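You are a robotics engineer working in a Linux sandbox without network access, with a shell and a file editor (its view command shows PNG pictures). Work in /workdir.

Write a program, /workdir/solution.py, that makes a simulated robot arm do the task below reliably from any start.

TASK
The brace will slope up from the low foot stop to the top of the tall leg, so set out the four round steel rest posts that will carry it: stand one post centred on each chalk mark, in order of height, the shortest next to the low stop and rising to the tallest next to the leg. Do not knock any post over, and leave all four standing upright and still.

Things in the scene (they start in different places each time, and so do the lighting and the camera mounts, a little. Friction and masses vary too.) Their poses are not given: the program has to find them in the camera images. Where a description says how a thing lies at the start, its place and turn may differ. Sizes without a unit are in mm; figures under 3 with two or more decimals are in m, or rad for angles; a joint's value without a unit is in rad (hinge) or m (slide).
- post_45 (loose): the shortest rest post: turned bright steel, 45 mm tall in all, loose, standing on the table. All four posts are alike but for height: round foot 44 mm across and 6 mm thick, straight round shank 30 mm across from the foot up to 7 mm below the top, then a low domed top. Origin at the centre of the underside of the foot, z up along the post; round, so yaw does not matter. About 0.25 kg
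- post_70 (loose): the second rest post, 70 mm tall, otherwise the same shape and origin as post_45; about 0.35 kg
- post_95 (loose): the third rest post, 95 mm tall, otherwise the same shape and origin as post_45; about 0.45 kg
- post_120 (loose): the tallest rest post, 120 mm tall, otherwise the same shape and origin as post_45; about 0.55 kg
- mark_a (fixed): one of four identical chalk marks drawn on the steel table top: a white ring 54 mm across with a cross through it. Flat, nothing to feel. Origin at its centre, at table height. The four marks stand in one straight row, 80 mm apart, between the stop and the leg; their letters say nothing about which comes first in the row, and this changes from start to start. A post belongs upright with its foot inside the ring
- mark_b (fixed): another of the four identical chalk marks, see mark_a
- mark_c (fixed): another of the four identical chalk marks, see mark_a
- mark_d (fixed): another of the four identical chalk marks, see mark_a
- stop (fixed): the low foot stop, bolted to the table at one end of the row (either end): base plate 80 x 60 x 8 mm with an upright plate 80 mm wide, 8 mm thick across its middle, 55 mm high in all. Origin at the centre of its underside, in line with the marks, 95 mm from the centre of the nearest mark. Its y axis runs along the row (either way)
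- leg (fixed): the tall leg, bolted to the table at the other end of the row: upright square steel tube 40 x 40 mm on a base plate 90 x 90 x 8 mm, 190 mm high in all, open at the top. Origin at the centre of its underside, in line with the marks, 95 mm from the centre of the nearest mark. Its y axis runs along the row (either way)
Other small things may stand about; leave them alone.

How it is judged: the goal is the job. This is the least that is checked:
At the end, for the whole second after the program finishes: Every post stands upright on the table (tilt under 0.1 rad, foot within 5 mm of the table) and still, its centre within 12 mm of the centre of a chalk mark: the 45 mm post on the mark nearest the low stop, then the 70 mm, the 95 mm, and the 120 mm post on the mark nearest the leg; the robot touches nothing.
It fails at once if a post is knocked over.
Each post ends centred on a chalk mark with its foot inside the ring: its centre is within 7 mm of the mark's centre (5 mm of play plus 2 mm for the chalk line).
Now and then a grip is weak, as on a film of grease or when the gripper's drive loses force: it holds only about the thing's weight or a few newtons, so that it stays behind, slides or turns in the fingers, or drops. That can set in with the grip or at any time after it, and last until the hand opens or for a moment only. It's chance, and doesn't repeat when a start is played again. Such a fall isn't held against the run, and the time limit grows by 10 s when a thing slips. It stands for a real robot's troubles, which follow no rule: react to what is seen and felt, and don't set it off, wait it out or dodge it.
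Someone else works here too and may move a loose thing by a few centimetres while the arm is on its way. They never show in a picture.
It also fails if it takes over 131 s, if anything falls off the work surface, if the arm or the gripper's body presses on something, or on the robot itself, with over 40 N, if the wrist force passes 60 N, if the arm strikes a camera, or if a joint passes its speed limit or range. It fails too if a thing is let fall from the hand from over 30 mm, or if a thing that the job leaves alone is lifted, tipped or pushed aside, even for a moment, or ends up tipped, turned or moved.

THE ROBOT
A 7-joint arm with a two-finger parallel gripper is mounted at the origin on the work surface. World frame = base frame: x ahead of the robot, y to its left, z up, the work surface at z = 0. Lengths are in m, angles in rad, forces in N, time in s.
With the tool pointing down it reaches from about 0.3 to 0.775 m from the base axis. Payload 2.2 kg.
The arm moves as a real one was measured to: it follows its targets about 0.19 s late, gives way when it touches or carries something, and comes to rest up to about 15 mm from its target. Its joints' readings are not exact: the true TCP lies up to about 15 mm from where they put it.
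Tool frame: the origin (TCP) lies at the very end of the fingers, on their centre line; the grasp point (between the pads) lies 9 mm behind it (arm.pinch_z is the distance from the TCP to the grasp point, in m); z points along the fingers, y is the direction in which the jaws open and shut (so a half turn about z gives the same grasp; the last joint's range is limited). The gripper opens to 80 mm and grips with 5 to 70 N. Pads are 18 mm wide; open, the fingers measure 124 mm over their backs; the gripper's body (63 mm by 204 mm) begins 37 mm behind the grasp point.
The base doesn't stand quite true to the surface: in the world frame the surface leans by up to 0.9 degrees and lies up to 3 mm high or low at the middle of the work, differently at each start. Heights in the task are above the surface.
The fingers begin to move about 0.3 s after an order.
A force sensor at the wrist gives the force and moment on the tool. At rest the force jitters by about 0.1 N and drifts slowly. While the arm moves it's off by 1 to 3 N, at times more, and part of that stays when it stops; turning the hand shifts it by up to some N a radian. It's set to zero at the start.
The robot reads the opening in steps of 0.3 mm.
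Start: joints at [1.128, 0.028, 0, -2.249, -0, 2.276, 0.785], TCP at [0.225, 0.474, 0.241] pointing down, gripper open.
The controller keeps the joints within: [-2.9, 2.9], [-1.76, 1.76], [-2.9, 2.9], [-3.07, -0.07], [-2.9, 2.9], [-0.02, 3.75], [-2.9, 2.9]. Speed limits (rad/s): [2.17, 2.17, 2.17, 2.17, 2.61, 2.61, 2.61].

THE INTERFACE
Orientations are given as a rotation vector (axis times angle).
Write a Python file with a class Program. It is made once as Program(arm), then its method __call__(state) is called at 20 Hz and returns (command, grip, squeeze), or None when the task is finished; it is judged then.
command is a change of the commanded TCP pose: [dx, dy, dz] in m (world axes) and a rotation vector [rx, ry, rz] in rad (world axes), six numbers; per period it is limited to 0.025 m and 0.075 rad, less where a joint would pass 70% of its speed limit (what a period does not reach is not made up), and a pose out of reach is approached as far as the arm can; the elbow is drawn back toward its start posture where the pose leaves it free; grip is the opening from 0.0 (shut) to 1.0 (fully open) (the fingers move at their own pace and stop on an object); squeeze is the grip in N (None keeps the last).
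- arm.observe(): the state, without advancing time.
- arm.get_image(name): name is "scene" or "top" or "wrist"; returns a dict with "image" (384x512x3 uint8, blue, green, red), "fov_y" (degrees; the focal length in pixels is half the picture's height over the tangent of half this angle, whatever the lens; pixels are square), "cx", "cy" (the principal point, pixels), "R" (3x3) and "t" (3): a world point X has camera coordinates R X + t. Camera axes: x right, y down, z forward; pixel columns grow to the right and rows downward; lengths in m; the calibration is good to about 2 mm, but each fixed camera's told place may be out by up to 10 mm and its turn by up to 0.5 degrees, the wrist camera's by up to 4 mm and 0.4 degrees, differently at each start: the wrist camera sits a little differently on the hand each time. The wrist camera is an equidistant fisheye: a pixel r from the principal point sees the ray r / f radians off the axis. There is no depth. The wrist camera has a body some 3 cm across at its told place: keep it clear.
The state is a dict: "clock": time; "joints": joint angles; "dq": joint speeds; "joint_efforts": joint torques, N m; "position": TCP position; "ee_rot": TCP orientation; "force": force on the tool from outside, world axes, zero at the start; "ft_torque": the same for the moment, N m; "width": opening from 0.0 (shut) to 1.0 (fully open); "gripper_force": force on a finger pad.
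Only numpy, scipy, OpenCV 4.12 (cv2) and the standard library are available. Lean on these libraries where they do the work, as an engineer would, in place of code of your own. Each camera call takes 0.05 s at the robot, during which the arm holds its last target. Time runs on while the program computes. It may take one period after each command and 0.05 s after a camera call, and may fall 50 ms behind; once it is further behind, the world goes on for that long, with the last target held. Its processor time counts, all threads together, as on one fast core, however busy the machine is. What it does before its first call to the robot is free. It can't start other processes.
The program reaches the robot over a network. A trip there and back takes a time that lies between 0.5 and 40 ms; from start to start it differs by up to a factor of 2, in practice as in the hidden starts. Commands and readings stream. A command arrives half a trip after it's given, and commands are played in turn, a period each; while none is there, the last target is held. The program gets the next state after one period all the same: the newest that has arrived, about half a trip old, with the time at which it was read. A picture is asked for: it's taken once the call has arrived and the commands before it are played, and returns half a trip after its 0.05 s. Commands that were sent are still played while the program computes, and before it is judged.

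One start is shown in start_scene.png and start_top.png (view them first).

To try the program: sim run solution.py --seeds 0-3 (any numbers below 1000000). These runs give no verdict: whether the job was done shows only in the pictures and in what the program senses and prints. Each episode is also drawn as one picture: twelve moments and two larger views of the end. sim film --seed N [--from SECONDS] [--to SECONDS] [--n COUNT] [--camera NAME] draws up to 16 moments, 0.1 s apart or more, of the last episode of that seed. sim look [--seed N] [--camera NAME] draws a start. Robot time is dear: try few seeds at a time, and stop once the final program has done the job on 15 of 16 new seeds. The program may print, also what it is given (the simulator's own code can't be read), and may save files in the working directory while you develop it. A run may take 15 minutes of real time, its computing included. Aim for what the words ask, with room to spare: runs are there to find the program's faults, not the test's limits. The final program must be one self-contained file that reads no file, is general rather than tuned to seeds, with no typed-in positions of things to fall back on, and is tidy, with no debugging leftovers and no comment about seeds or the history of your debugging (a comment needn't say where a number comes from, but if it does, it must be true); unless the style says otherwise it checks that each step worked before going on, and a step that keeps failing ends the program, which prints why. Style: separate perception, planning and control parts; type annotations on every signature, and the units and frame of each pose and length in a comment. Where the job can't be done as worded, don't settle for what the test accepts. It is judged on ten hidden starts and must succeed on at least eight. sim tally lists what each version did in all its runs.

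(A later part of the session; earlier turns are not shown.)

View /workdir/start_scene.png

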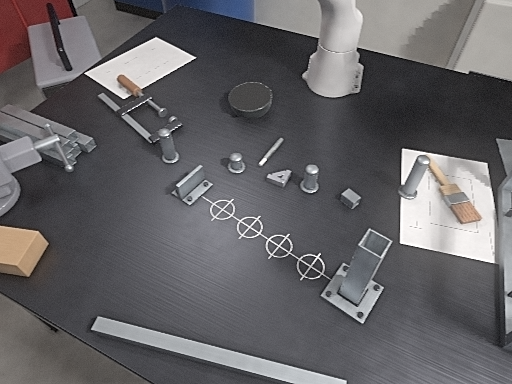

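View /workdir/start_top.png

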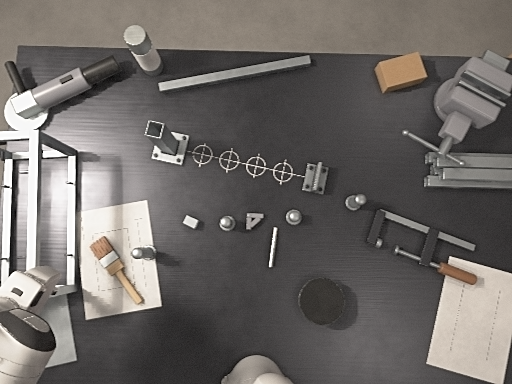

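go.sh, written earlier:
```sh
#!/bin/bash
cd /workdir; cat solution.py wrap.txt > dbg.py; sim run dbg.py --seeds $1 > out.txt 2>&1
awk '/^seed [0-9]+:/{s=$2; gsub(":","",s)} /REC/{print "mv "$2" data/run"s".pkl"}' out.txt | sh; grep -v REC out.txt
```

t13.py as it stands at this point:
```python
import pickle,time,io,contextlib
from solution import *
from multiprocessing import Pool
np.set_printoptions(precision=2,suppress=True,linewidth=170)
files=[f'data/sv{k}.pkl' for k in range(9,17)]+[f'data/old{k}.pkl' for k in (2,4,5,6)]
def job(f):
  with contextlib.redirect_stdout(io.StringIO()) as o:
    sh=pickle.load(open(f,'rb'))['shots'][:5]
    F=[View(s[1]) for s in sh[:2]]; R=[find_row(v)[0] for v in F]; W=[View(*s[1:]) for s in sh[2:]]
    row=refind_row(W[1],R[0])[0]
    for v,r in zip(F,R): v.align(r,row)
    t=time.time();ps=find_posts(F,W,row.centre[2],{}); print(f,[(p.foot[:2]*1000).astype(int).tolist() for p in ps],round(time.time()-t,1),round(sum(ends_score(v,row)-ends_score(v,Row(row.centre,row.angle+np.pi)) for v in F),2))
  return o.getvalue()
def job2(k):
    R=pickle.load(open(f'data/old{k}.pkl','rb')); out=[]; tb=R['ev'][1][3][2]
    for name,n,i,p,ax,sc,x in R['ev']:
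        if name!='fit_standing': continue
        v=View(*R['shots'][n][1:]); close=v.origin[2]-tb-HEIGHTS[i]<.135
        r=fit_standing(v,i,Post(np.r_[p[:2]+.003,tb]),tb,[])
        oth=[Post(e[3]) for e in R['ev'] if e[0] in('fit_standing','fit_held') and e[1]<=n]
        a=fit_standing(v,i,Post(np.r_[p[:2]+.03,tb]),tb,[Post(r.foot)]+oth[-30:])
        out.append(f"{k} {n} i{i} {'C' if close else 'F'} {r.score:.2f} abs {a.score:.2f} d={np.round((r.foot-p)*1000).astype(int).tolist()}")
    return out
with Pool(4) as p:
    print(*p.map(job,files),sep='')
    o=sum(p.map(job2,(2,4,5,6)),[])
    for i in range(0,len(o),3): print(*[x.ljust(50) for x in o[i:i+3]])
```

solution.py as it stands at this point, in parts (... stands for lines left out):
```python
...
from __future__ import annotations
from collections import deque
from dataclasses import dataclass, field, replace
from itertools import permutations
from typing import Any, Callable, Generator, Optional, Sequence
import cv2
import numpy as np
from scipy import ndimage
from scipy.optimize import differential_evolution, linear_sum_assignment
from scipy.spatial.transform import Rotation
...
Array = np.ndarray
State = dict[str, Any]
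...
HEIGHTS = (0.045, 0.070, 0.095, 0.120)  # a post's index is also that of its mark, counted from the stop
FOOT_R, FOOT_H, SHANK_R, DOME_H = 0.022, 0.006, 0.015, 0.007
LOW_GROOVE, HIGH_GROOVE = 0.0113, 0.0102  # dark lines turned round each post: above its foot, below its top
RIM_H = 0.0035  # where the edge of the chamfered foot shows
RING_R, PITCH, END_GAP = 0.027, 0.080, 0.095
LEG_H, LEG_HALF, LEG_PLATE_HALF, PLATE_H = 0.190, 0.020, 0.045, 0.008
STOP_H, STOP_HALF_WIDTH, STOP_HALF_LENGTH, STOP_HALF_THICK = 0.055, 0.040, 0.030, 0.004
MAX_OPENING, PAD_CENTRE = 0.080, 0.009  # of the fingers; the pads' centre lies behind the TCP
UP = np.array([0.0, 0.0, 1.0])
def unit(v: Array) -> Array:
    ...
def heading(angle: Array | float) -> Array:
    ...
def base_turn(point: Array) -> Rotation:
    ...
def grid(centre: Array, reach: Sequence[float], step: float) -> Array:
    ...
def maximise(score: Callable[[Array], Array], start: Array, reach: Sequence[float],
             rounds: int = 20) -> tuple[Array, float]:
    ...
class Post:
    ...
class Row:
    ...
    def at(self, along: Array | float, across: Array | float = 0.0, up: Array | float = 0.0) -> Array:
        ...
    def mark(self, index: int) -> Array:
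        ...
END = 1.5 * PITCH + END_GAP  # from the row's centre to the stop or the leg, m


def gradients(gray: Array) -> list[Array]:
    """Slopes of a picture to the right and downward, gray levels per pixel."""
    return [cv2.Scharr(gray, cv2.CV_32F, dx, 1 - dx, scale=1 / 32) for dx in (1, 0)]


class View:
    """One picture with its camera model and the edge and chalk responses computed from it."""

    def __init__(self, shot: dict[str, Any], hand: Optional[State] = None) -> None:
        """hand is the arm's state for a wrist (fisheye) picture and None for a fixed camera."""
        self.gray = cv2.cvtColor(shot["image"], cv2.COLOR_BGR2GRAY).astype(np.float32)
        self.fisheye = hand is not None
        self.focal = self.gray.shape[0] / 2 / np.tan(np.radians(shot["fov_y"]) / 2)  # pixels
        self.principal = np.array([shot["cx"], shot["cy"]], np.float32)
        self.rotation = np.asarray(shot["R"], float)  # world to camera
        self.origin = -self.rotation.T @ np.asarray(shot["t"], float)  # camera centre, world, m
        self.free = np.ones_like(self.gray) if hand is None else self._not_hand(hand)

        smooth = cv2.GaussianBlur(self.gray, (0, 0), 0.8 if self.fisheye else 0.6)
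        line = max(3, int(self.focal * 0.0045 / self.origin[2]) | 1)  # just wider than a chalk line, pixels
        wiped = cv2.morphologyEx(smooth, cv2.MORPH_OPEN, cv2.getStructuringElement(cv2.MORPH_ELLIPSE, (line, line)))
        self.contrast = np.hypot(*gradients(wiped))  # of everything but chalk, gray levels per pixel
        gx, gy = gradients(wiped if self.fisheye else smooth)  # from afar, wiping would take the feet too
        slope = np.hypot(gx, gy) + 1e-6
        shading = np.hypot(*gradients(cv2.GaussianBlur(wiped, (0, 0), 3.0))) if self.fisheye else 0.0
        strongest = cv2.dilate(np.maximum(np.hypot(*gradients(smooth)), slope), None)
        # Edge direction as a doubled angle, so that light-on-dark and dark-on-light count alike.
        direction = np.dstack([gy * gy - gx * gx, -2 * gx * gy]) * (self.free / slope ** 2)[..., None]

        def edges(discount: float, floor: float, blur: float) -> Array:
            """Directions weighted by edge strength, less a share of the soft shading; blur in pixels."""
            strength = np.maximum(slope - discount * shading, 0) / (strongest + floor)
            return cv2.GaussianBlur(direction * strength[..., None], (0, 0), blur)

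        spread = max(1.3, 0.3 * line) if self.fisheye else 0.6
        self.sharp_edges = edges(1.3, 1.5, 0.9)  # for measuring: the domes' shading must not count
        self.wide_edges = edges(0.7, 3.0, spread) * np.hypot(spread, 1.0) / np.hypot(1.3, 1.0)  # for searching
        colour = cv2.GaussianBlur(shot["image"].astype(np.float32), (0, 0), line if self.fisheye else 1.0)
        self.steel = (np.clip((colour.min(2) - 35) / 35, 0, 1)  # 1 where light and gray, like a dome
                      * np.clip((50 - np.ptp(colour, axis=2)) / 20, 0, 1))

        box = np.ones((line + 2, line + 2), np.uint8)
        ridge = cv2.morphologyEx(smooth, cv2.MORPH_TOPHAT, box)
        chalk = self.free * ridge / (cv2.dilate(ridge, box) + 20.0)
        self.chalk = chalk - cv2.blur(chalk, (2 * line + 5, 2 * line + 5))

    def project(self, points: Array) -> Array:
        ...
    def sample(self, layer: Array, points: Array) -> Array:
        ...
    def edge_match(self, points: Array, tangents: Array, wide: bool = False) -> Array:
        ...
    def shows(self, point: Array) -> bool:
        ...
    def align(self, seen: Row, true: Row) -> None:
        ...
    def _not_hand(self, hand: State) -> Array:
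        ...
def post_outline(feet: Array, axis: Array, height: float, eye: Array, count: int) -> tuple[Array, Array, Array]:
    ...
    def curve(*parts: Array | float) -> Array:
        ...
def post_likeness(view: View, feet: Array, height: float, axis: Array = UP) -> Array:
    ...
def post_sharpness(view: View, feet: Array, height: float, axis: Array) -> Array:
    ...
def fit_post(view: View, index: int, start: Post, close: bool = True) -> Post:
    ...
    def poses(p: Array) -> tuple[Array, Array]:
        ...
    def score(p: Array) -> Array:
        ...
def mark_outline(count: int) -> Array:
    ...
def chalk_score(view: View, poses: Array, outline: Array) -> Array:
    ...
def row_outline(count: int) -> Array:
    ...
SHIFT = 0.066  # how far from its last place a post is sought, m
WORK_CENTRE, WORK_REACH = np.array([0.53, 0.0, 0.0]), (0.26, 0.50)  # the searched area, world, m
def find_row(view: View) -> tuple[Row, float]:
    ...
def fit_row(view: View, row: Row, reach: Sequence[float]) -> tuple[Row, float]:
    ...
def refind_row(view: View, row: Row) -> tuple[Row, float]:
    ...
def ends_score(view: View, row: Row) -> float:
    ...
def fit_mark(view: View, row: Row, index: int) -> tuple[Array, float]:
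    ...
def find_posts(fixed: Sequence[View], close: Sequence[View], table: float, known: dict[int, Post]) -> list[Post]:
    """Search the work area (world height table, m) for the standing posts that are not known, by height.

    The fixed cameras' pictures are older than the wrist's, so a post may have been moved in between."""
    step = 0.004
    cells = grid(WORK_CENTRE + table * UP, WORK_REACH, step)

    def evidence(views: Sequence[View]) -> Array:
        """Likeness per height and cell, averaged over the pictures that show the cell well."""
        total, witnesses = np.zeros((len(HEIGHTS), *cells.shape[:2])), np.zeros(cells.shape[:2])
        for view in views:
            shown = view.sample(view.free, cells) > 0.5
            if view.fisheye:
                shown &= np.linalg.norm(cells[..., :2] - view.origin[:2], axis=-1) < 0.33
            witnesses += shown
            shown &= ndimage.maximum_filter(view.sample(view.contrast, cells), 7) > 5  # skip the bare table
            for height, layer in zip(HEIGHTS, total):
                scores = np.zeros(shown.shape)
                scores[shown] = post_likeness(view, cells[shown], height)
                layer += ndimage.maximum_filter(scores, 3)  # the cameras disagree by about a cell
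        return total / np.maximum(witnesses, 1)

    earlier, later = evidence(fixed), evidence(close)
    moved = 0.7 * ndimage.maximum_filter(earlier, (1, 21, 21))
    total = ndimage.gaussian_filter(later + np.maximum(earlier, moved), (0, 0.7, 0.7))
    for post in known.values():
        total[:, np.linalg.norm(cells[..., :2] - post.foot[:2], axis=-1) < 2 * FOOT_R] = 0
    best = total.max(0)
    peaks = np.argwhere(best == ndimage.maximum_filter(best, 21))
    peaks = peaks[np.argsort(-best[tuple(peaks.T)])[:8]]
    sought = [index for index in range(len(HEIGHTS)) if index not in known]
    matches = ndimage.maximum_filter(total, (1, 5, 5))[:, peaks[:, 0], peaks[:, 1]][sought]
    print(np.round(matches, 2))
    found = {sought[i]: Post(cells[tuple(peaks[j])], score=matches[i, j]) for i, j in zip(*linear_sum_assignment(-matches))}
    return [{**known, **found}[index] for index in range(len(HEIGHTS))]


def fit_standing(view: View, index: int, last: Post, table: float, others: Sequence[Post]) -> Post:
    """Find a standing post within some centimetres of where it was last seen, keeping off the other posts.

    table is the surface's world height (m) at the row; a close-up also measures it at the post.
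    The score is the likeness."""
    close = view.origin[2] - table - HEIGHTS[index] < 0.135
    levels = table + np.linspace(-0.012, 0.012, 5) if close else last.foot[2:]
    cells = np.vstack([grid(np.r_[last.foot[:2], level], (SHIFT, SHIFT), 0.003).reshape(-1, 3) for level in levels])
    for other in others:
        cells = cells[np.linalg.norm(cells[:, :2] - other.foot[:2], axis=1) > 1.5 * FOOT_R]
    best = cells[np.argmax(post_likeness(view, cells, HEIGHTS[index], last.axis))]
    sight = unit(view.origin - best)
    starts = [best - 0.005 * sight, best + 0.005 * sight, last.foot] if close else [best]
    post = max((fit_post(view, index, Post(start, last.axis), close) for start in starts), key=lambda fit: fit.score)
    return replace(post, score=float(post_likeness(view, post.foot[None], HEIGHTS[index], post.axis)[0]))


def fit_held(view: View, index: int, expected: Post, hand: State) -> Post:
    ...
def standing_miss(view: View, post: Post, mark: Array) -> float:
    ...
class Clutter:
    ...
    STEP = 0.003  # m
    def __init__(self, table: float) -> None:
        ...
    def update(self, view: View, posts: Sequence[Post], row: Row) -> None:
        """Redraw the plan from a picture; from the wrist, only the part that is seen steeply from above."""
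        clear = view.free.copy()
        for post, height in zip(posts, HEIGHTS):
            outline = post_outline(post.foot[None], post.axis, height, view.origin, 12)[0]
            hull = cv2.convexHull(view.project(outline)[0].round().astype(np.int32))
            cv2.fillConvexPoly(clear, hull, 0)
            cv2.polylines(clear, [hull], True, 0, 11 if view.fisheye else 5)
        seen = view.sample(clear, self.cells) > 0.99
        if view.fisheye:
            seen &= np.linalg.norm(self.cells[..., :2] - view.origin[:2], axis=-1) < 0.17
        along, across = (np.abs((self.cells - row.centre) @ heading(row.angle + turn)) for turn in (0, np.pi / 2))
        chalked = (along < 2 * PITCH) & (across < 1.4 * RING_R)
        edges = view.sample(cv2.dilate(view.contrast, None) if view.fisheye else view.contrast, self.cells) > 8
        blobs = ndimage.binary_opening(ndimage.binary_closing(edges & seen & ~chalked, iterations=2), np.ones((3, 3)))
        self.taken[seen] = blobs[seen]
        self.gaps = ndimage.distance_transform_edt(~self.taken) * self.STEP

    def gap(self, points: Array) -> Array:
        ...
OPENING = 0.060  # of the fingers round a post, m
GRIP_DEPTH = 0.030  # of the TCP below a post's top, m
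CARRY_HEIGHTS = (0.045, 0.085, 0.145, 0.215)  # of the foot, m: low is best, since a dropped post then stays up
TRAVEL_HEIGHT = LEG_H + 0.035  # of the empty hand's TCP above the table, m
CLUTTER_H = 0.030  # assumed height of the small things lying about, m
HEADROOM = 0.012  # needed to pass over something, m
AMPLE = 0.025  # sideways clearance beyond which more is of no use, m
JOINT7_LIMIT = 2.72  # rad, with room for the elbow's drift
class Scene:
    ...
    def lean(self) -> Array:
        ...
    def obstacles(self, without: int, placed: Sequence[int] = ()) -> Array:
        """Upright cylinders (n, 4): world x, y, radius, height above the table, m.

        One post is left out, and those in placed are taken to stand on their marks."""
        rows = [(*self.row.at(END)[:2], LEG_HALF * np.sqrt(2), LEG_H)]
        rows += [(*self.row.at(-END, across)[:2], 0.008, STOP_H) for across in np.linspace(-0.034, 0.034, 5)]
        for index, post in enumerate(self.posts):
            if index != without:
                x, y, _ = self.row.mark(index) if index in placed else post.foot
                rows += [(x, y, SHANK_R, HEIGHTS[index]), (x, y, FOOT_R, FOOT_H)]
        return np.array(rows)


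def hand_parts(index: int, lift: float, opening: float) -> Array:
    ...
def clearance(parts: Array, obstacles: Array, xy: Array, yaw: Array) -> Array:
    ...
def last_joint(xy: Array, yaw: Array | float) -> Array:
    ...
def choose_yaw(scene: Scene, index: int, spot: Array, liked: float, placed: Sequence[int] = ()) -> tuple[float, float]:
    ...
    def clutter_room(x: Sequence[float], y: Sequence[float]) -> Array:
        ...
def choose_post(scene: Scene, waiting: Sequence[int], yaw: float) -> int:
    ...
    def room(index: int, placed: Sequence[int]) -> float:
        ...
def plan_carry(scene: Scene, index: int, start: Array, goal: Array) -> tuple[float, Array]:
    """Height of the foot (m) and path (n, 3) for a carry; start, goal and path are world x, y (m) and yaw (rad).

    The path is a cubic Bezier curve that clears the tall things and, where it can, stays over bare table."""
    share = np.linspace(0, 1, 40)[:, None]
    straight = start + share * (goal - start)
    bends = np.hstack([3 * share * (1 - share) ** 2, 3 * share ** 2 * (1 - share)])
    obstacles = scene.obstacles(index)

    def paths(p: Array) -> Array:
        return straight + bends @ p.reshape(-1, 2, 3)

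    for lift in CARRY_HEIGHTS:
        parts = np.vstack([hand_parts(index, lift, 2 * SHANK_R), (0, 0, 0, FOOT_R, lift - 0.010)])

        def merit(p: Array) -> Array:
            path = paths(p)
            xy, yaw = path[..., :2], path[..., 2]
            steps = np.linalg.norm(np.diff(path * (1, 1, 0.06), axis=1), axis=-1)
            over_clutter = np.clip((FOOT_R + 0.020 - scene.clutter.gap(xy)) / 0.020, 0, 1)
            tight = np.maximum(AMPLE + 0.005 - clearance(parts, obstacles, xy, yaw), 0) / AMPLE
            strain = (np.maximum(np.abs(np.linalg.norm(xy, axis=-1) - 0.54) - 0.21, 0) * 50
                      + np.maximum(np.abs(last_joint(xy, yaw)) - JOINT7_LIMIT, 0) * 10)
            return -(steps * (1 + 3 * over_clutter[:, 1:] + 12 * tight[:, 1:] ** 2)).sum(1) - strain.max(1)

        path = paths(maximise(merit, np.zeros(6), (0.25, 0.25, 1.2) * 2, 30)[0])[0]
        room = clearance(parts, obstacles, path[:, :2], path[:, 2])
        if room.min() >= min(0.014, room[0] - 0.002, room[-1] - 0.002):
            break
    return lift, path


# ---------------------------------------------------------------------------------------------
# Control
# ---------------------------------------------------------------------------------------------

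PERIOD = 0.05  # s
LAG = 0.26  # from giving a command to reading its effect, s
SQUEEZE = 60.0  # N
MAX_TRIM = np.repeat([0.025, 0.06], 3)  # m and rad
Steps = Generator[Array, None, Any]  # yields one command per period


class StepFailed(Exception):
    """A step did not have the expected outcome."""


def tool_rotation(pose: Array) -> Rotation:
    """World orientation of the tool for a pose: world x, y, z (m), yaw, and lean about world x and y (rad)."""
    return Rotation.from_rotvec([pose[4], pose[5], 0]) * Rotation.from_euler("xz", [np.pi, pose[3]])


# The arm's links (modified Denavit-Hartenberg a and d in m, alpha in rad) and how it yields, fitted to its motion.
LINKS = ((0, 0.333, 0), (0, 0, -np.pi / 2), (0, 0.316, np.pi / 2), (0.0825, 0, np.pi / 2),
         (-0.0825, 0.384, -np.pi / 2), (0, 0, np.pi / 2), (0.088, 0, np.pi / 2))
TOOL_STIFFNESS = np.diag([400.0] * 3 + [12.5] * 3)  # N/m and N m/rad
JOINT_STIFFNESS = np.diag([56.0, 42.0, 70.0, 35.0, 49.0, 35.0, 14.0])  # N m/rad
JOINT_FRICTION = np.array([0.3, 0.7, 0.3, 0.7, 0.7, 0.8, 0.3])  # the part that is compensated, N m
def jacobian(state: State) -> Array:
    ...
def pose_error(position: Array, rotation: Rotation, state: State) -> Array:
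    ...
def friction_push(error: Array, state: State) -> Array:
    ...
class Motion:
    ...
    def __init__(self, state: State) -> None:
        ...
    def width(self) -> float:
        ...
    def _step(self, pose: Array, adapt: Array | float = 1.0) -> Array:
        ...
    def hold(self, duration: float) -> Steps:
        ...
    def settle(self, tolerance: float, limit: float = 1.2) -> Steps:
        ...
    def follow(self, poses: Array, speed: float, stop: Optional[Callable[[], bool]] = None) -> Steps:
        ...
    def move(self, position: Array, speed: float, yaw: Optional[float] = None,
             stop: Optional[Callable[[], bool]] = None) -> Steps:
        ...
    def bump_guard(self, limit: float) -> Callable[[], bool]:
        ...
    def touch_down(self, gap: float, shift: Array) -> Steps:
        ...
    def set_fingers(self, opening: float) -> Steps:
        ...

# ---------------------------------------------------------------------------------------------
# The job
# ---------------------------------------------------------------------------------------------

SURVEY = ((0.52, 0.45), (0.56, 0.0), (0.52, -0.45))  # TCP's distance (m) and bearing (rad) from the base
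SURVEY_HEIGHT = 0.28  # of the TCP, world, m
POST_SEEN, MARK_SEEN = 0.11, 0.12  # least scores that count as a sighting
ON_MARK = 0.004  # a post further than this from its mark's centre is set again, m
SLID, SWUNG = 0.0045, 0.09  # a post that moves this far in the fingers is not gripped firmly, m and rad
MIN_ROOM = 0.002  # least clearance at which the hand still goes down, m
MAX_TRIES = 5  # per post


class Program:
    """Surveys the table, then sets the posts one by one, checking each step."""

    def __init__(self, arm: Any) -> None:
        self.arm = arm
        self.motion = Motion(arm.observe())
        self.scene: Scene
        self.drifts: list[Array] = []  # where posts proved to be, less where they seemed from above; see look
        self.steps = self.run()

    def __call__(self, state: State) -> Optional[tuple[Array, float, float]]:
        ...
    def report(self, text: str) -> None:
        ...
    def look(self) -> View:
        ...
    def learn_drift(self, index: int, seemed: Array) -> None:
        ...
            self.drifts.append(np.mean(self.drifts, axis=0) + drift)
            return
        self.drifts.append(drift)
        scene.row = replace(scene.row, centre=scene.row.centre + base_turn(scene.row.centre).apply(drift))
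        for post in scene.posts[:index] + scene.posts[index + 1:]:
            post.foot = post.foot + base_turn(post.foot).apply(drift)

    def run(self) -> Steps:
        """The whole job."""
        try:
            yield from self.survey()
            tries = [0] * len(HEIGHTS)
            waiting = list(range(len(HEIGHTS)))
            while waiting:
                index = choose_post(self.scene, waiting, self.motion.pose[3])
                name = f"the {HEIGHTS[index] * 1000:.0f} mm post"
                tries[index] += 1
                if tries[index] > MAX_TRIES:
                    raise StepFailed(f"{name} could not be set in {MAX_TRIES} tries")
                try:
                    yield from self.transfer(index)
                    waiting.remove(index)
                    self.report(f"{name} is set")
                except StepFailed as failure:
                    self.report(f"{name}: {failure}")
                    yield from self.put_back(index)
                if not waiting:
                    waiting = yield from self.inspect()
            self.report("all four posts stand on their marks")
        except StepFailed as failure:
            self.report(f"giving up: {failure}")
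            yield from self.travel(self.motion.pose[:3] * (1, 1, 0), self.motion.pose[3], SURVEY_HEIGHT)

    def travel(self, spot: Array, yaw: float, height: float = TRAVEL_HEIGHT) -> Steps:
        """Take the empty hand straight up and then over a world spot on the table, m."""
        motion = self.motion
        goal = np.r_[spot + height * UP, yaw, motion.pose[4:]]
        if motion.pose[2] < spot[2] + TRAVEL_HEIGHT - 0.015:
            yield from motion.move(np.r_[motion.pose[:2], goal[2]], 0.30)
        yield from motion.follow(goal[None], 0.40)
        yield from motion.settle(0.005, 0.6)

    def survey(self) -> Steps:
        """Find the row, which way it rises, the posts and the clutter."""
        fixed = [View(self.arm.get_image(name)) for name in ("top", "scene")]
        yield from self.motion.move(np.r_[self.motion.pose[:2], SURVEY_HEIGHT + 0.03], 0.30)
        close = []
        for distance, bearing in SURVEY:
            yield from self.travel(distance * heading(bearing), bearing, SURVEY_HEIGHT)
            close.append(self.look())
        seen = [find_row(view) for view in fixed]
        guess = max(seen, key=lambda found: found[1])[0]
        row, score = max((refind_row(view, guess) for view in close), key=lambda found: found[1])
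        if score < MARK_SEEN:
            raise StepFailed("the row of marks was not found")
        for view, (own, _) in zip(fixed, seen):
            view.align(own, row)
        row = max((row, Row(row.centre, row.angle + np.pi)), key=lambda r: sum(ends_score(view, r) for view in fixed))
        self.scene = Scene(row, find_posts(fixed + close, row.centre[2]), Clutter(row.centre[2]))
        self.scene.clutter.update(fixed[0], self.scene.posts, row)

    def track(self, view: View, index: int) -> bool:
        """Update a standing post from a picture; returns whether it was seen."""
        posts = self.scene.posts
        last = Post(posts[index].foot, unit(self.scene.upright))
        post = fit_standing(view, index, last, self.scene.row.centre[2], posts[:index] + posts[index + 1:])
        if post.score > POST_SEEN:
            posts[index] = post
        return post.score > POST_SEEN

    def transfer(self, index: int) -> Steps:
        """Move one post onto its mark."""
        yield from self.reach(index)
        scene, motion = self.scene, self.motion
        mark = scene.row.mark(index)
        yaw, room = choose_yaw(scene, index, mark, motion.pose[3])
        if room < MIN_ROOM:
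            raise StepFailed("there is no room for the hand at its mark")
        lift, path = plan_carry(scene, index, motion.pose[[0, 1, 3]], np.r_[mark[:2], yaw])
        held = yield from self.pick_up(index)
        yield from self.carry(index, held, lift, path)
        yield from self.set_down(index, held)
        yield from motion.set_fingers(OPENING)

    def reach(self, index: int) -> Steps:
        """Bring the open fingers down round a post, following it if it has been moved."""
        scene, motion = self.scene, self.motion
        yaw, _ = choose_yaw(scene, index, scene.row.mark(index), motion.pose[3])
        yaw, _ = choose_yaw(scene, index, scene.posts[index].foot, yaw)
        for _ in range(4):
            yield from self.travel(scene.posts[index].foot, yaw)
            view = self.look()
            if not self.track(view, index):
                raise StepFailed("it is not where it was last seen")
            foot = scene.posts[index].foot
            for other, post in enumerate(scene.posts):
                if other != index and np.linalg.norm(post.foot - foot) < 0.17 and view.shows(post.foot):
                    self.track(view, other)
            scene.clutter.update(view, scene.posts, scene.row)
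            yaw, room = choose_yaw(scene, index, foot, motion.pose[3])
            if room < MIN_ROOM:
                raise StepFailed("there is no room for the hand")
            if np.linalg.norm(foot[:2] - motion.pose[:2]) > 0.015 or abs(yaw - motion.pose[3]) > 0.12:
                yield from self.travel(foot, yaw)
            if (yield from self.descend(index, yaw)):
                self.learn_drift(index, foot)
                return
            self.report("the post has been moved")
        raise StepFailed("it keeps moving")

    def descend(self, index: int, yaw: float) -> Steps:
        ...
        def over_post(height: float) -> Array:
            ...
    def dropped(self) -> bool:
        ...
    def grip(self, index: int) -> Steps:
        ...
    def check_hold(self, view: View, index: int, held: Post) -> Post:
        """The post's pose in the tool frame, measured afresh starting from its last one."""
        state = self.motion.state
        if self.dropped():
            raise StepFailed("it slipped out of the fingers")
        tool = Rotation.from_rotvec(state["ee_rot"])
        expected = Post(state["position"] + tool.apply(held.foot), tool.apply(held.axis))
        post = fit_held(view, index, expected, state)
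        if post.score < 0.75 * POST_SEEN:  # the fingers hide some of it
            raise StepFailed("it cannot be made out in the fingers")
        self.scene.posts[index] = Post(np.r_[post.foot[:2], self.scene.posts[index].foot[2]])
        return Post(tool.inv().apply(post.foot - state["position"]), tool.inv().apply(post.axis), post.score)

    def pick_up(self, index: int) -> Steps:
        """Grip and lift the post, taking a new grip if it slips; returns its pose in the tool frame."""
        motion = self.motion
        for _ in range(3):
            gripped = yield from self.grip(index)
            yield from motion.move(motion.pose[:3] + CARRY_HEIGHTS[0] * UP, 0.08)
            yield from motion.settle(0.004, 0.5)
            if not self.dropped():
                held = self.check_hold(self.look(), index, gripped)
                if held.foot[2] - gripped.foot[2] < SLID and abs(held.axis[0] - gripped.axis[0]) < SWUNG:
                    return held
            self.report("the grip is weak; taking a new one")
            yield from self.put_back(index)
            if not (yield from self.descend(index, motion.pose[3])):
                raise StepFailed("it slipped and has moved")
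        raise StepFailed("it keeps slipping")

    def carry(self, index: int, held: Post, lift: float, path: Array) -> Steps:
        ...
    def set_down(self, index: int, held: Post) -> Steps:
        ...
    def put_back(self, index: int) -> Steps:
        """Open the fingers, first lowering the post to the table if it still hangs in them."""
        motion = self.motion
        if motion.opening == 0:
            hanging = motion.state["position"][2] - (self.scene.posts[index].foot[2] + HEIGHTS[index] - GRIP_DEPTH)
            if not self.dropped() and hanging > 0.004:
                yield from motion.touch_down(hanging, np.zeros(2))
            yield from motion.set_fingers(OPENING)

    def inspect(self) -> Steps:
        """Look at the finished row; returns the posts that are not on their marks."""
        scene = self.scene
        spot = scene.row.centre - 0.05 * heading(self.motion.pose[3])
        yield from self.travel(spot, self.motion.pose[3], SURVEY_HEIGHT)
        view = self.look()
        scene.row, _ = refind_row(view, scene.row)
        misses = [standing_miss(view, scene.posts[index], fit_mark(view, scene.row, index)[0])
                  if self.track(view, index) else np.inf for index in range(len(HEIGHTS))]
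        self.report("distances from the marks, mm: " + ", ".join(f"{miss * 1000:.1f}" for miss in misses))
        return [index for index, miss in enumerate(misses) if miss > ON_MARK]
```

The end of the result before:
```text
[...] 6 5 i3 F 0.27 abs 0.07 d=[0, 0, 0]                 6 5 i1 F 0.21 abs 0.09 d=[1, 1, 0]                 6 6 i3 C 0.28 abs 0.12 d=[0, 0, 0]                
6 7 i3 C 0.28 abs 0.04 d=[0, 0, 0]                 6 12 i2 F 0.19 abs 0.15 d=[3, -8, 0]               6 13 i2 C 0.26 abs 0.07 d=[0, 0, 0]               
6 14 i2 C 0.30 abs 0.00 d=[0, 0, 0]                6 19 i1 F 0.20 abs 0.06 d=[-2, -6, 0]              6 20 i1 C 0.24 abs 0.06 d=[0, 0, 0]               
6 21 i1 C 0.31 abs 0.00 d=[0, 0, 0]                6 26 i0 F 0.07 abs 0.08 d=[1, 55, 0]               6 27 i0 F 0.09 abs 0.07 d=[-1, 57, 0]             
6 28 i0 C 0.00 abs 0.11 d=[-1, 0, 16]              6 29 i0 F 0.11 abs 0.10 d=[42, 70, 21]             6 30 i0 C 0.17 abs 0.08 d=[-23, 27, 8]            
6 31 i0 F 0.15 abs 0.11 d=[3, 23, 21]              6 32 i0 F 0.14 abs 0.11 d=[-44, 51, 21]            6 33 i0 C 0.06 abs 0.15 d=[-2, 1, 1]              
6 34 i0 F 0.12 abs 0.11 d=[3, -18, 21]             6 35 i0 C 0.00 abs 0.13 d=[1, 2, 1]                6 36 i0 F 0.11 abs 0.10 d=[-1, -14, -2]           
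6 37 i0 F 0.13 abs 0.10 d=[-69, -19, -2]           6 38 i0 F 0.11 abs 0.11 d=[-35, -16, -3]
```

```bash
cd /workdir; python3 - <<'E'
exec(open('ed.py').read())
rep("    print(np.round(matches, 2))\n","")
rep('''    return replace(post, score=float(post_likeness(view, post.foot[None], HEIGHTS[index], post.axis)[0]))
''','''    likeness = float(post_likeness(view, post.foot[None], HEIGHTS[index], post.axis)[0])
    return replace(post, score=(post.score + likeness) / 2)
''')
rep('''measures it at the post.
    The score is the likeness."""''','''measures it at the post."""''')
rep("POST_SEEN, MARK_SEEN = 0.11, 0.12","POST_SEEN, HELD_SEEN, MARK_SEEN = 0.135, 0.09, 0.12")
rep("if post.score < 0.75 * POST_SEEN:  # the fingers hide some of it","if post.score < HELD_SEEN:")
rep('''    """A step did not have the expected outcome."""
''','''    """A step did not have the expected outcome."""


class PostLost(StepFailed):
    """A post is not to be seen near its last known place."""
''')
cut("    def run(","    def travel(",'''    def run(self) -> Steps:
        """The whole job."""
        motion = self.motion
        try:
            yield from self.survey()
            yield from self.set_posts(list(range(len(HEIGHTS))))
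            if motion.state["clock"] < LAST_INSPECTION:
                yield from self.set_posts((yield from self.inspect()))
            self.report("all four posts stand on their marks")
        except StepFailed as failure:
            self.report(f"giving up: {failure}")
        yield from motion.move(np.r_[motion.pose[:2], max(motion.pose[2], TRAVEL_HEIGHT)], 0.30)
        yield from motion.hold(LAG)

    def set_posts(self, waiting: list[int]) -> Steps:
        """Put the given posts on their marks, trying again after a failed step."""
        tries = [0] * len(HEIGHTS)
        while waiting:
            index = choose_post(self.scene, waiting, self.motion.pose[3])
            name = f"the {HEIGHTS[index] * 1000:.0f} mm post"
            try:
                yield from self.transfer(index)
                waiting.remove(index)
                self.report(f"{name} is set")
            except StepFailed as failure:
                self.report(f"{name}: {failure}")
                yield from self.put_back(index)
                tries[index] += 1
                if tries[index] == MAX_TRIES:
                    raise StepFailed(f"{name} could not be set in {MAX_TRIES} tries") from failure
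                if isinstance(failure, PostLost):
                    yield from self.search(index)

''')
rep('''        if motion.pose[2] < spot[2] + TRAVEL_HEIGHT - 0.015:
''','''        if motion.pose[2] < goal[2] - 0.015:
''')
cut("    def survey(","    def track(",'''    def sweep(self) -> Steps:
        """Returns pictures from the fixed cameras, taken with the arm aside, and then from the wrist."""
        fixed = [View(self.arm.get_image(name)) for name in ("top", "scene")]
        close = []
        for distance, bearing in SURVEY:
            yield from self.travel(distance * heading(bearing), bearing, SURVEY_HEIGHT)
            close.append(self.look())
        return fixed, close

    def survey(self) -> Steps:
        """Find the row, which way it rises, the posts and the clutter."""
        fixed, close = yield from self.sweep()
        self.rows_seen, scores = zip(*(find_row(view) for view in fixed))
        guess = self.rows_seen[np.argmax(scores)]
        row, score = refind_row(close[len(close) // 2], guess)
        if min(score, *scores) < MARK_SEEN:
            raise StepFailed("the row of marks was not found")
        for view, seen in zip(fixed, self.rows_seen):
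            view.align(seen, row)
        row = max((row, Row(row.centre, row.angle + np.pi)), key=lambda r: sum(ends_score(view, r) for view in fixed))
        self.scene = Scene(row, find_posts(fixed, close, row.centre[2], {}), Clutter(row.centre[2]))
        for view in (fixed[0], close[len(close) // 2]):
            self.scene.clutter.update(view, self.scene.posts, row)

    def search(self, index: int) -> Steps:
        """Look over the whole table for a lost post."""
        scene = self.scene
        yield from self.travel(self.home[:3] * (1, 1, 0), self.home[3], SURVEY_HEIGHT)
        fixed, close = yield from self.sweep()
        for view, seen in zip(fixed, self.rows_seen):
            view.align(seen, scene.row)
        known = {other: post for other, post in enumerate(scene.posts) if other != index}
        scene.posts = find_posts(fixed, close, scene.row.centre[2], known)
        if scene.posts[index].score < POST_FOUND:
            raise StepFailed(f"the {HEIGHTS[index] * 1000:.0f} mm post is not standing anywhere in sight")

''')
rep("        self.scene: Scene\n","        self.home = self.motion.pose.copy()  # where the arm hides nothing from the fixed cameras\n        self.scene: Scene\n        self.rows_seen: Sequence[Row]  # as each fixed camera saw it\n")
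rep("POST_SEEN, HELD_SEEN, MARK_SEEN = 0.135, 0.09, 0.12","POST_FOUND, POST_SEEN, HELD_SEEN, MARK_SEEN = 0.30, 0.135, 0.09, 0.12")
rep("MAX_TRIES = 5  # per post","MAX_TRIES = 4  # per post\nLAST_INSPECTION = 120.0  # later than this there is no time to look over the finished row, s")
rep("ON_MARK = 0.004  # a post further than this from its mark's centre is set again, m","ON_MARK = 0.004  # a post further than this from its mark's centre is set again, m\nSUSPECT = 0.008  # the same seen from high above, which calls for a closer look, m")
rep('''        yield from self.reach(index)
        scene, motion = self.scene, self.motion
''','''        scene, motion = self.scene, self.motion
        yield from self.reach(index)
        if self.on_mark(index):
            return
''')
rep('''        yield from motion.set_fingers(OPENING)

    def reach(''','''        yield from motion.set_fingers(OPENING)
        if not self.on_mark(index):
            raise StepFailed("it is not on its mark after release")

    def on_mark(self, index: int) -> bool:
        """Whether the post between the open fingers stands centred on its mark."""
        scene = self.scene
        if np.linalg.norm(scene.posts[index].foot - scene.row.mark(index)) > RING_R:
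            return False
        view = self.look()
        mark, score = fit_mark(view, scene.row, index)
        return score > MARK_SEEN and self.track(view, index) and standing_miss(view, scene.posts[index], mark) < ON_MARK

    def reach(''')
rep('''                raise StepFailed("it is not where it was last seen")''','''                raise PostLost("it is not where it was last seen")''')
rep('''        for _ in range(4):
            yield from self.travel(scene.posts''','''        for _ in range(3):
            yield from self.travel(scene.posts''')
rep('raise StepFailed("it keeps moving")','raise PostLost("it cannot be pinned down")')
rep("spot = scene.row.centre - 0.05 * heading(self.motion.pose[3])\n        yield from self.travel(spot,","yield from self.travel(scene.row.centre,")
rep("if miss > ON_MARK]","if miss > SUSPECT]")
rep("returns the posts that are not on their marks","returns the posts that may not be on their marks")
rep("standing_miss(view, scene.posts[index], fit_mark(view, scene.row, index)[0])","np.linalg.norm((scene.posts[index].foot - scene.row.mark(index))[:2])")
rep('''        misses = [np.linalg''','''        for post in scene.posts:
            post.foot[2] = scene.row.centre[2]
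        misses = [np.linalg''')
rep('''        rows += [(*self.row.at(-END''','''        rows += [(WORK_CENTRE[0], side * (WORK_REACH[1] + 10), 10, LEG_H + 0.03) for side in (-1, 1)]  # the area's sides
        rows += [(*self.row.at(-END''')
rep('''        along, across = (np.abs((self.cells - row.centre) @ heading(row.angle + turn)) for turn in (0, np.pi / 2))
        chalked = (along < 2 * PITCH) & (across < 1.4 * RING_R)
        edges = view.sample(cv2.dilate(view.contrast, None) if view.fisheye else view.contrast, self.cells) > 8
        blobs = ndimage.binary_opening(ndimage.binary_closing(edges & seen & ~chalked, iterations=2), np.ones((3, 3)))
''','''            edges = view.sample(cv2.dilate(view.contrast, None), self.cells) > 6
        else:  # from afar, chalk cannot be told from clutter
            along, across = (np.abs((self.cells - row.centre) @ heading(row.angle + turn)) for turn in (0, np.pi / 2))
            edges = (view.sample(view.contrast, self.cells) > 8) & ((along > 2 * PITCH) | (across > 1.4 * RING_R))
        blobs = ndimage.binary_opening(ndimage.binary_closing(edges & seen, iterations=2), np.ones((3, 3)))
''')
rep("axis=-1) < 0.17\n            edges","axis=-1) < 0.20\n            edges")
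rep('''        wiped = cv2.morphologyEx(smooth, cv2.MORPH_OPEN, cv2.getStructuringElement(cv2.MORPH_ELLIPSE, (line, line)))
        self.contrast = np.hypot(*gradients(wiped))  #''','''        wiped = wipe(smooth, line)
        self.contrast = np.hypot(*gradients(wipe(smooth, line + 4) if self.fisheye else wiped))  #''')
rep('''class View:''','''def wipe(gray: Array, size: int) -> Array:
    """A picture without its light lines that are thinner than size, pixels."""
    return cv2.morphologyEx(gray, cv2.MORPH_OPEN, cv2.getStructuringElement(cv2.MORPH_ELLIPSE, (size, size)))


class View:''')
rep("view.sample(view.contrast, cells), 7) > 5","view.sample(view.contrast, cells), 9) > 4")
save()
E
cat > t14.py <<'E'
import pickle
from solution import *
O=[]
for f in [f'data/sv{k}.pkl' for k in range(9,17)]+['data/old6.pkl']:
    sh=pickle.load(open(f,'rb'))['shots'][:5]
    F=[View(s[1]) for s in sh[:2]]; R=[find_row(v)[0] for v in F]; W=[View(*s[1:]) for s in sh[2:]]
    row=refind_row(W[1],R[0])[0]
    for v,r in zip(F,R): v.align(r,row)
    ps=find_posts(F,W,row.centre[2],{}); print([round(p.score,2).item() for p in ps])
    c=Clutter(row.centre[2]); c.update(F[0],ps,row); c.update(W[1],ps,row)
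    print([round(float(c.gap(row.mark(i)[None])[0])*1000) for i in range(4)])
    im=cv2.remap(sh[0][1]['image'],F[0].project(c.cells),None,1); im[c.taken,2]=255; O.append(cv2.resize(im[::-1,::-1][30:200,40:360],None,fx=2,fy=2))
cv2.imwrite('m.png',np.vstack([np.hstack(O[i:i+3]) for i in range(0,9,3)]))
E
python3 t14.py; ./go.sh 12
```

View /workdir/m.png

```text
[0.55, 0.53, 0.42, 0.53]
[0, 0, 0, 0]
[0.43, 0.47, 0.5, 0.36]
[0, 0, 0, 0]
[0.59, 0.39, 0.5, 0.46]
[0, 0, 0, 0]
[0.51, 0.54, 0.5, 0.54]
[0, 0, 0, 0]
[0.57, 0.49, 0.52, 0.51]
[0, 0, 0, 23]
[0.5, 0.52, 0.56, 0.57]
[0, 0, 0, 0]
[0.46, 0.53, 0.56, 0.55]
[0, 0, 0, 0]
[0.5, 0.53, 0.52, 0.41]
[0, 0, 0, 0]
[0.39, 0.62, 0.48, 0.49]
[0, 0, 0, 0]
seed 12: ran (130.69 s, 17.04 s of it while the program computed)
  peaks (forces smoothed over 0.04 s; joint_speed as a share of its limit): {'wrist_N': 8.15, 'joint_speed': 0.57}
  printed:
      23.1 s  the 120 mm post is set
      40.6 s  the 95 mm post is set
      55.4 s  the 70 mm post is set
      82.9 s  the 45 mm post: it does not come down on the centre of its mark
      89.3 s  the post has been moved
      95.2 s  the 45 mm post: the hand bumped into something on its way down
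     102.5 s  the 45 mm post: the fingers closed to 41 mm, which is not its shank
     125.5 s  the 45 mm post: it does not come down on the centre of its mark
     127.9 s  giving up: the 45 mm post could not be set in 4 tries
seed 12 drawn, picture: /workdir/pics/film_35_12.png
1 run
```

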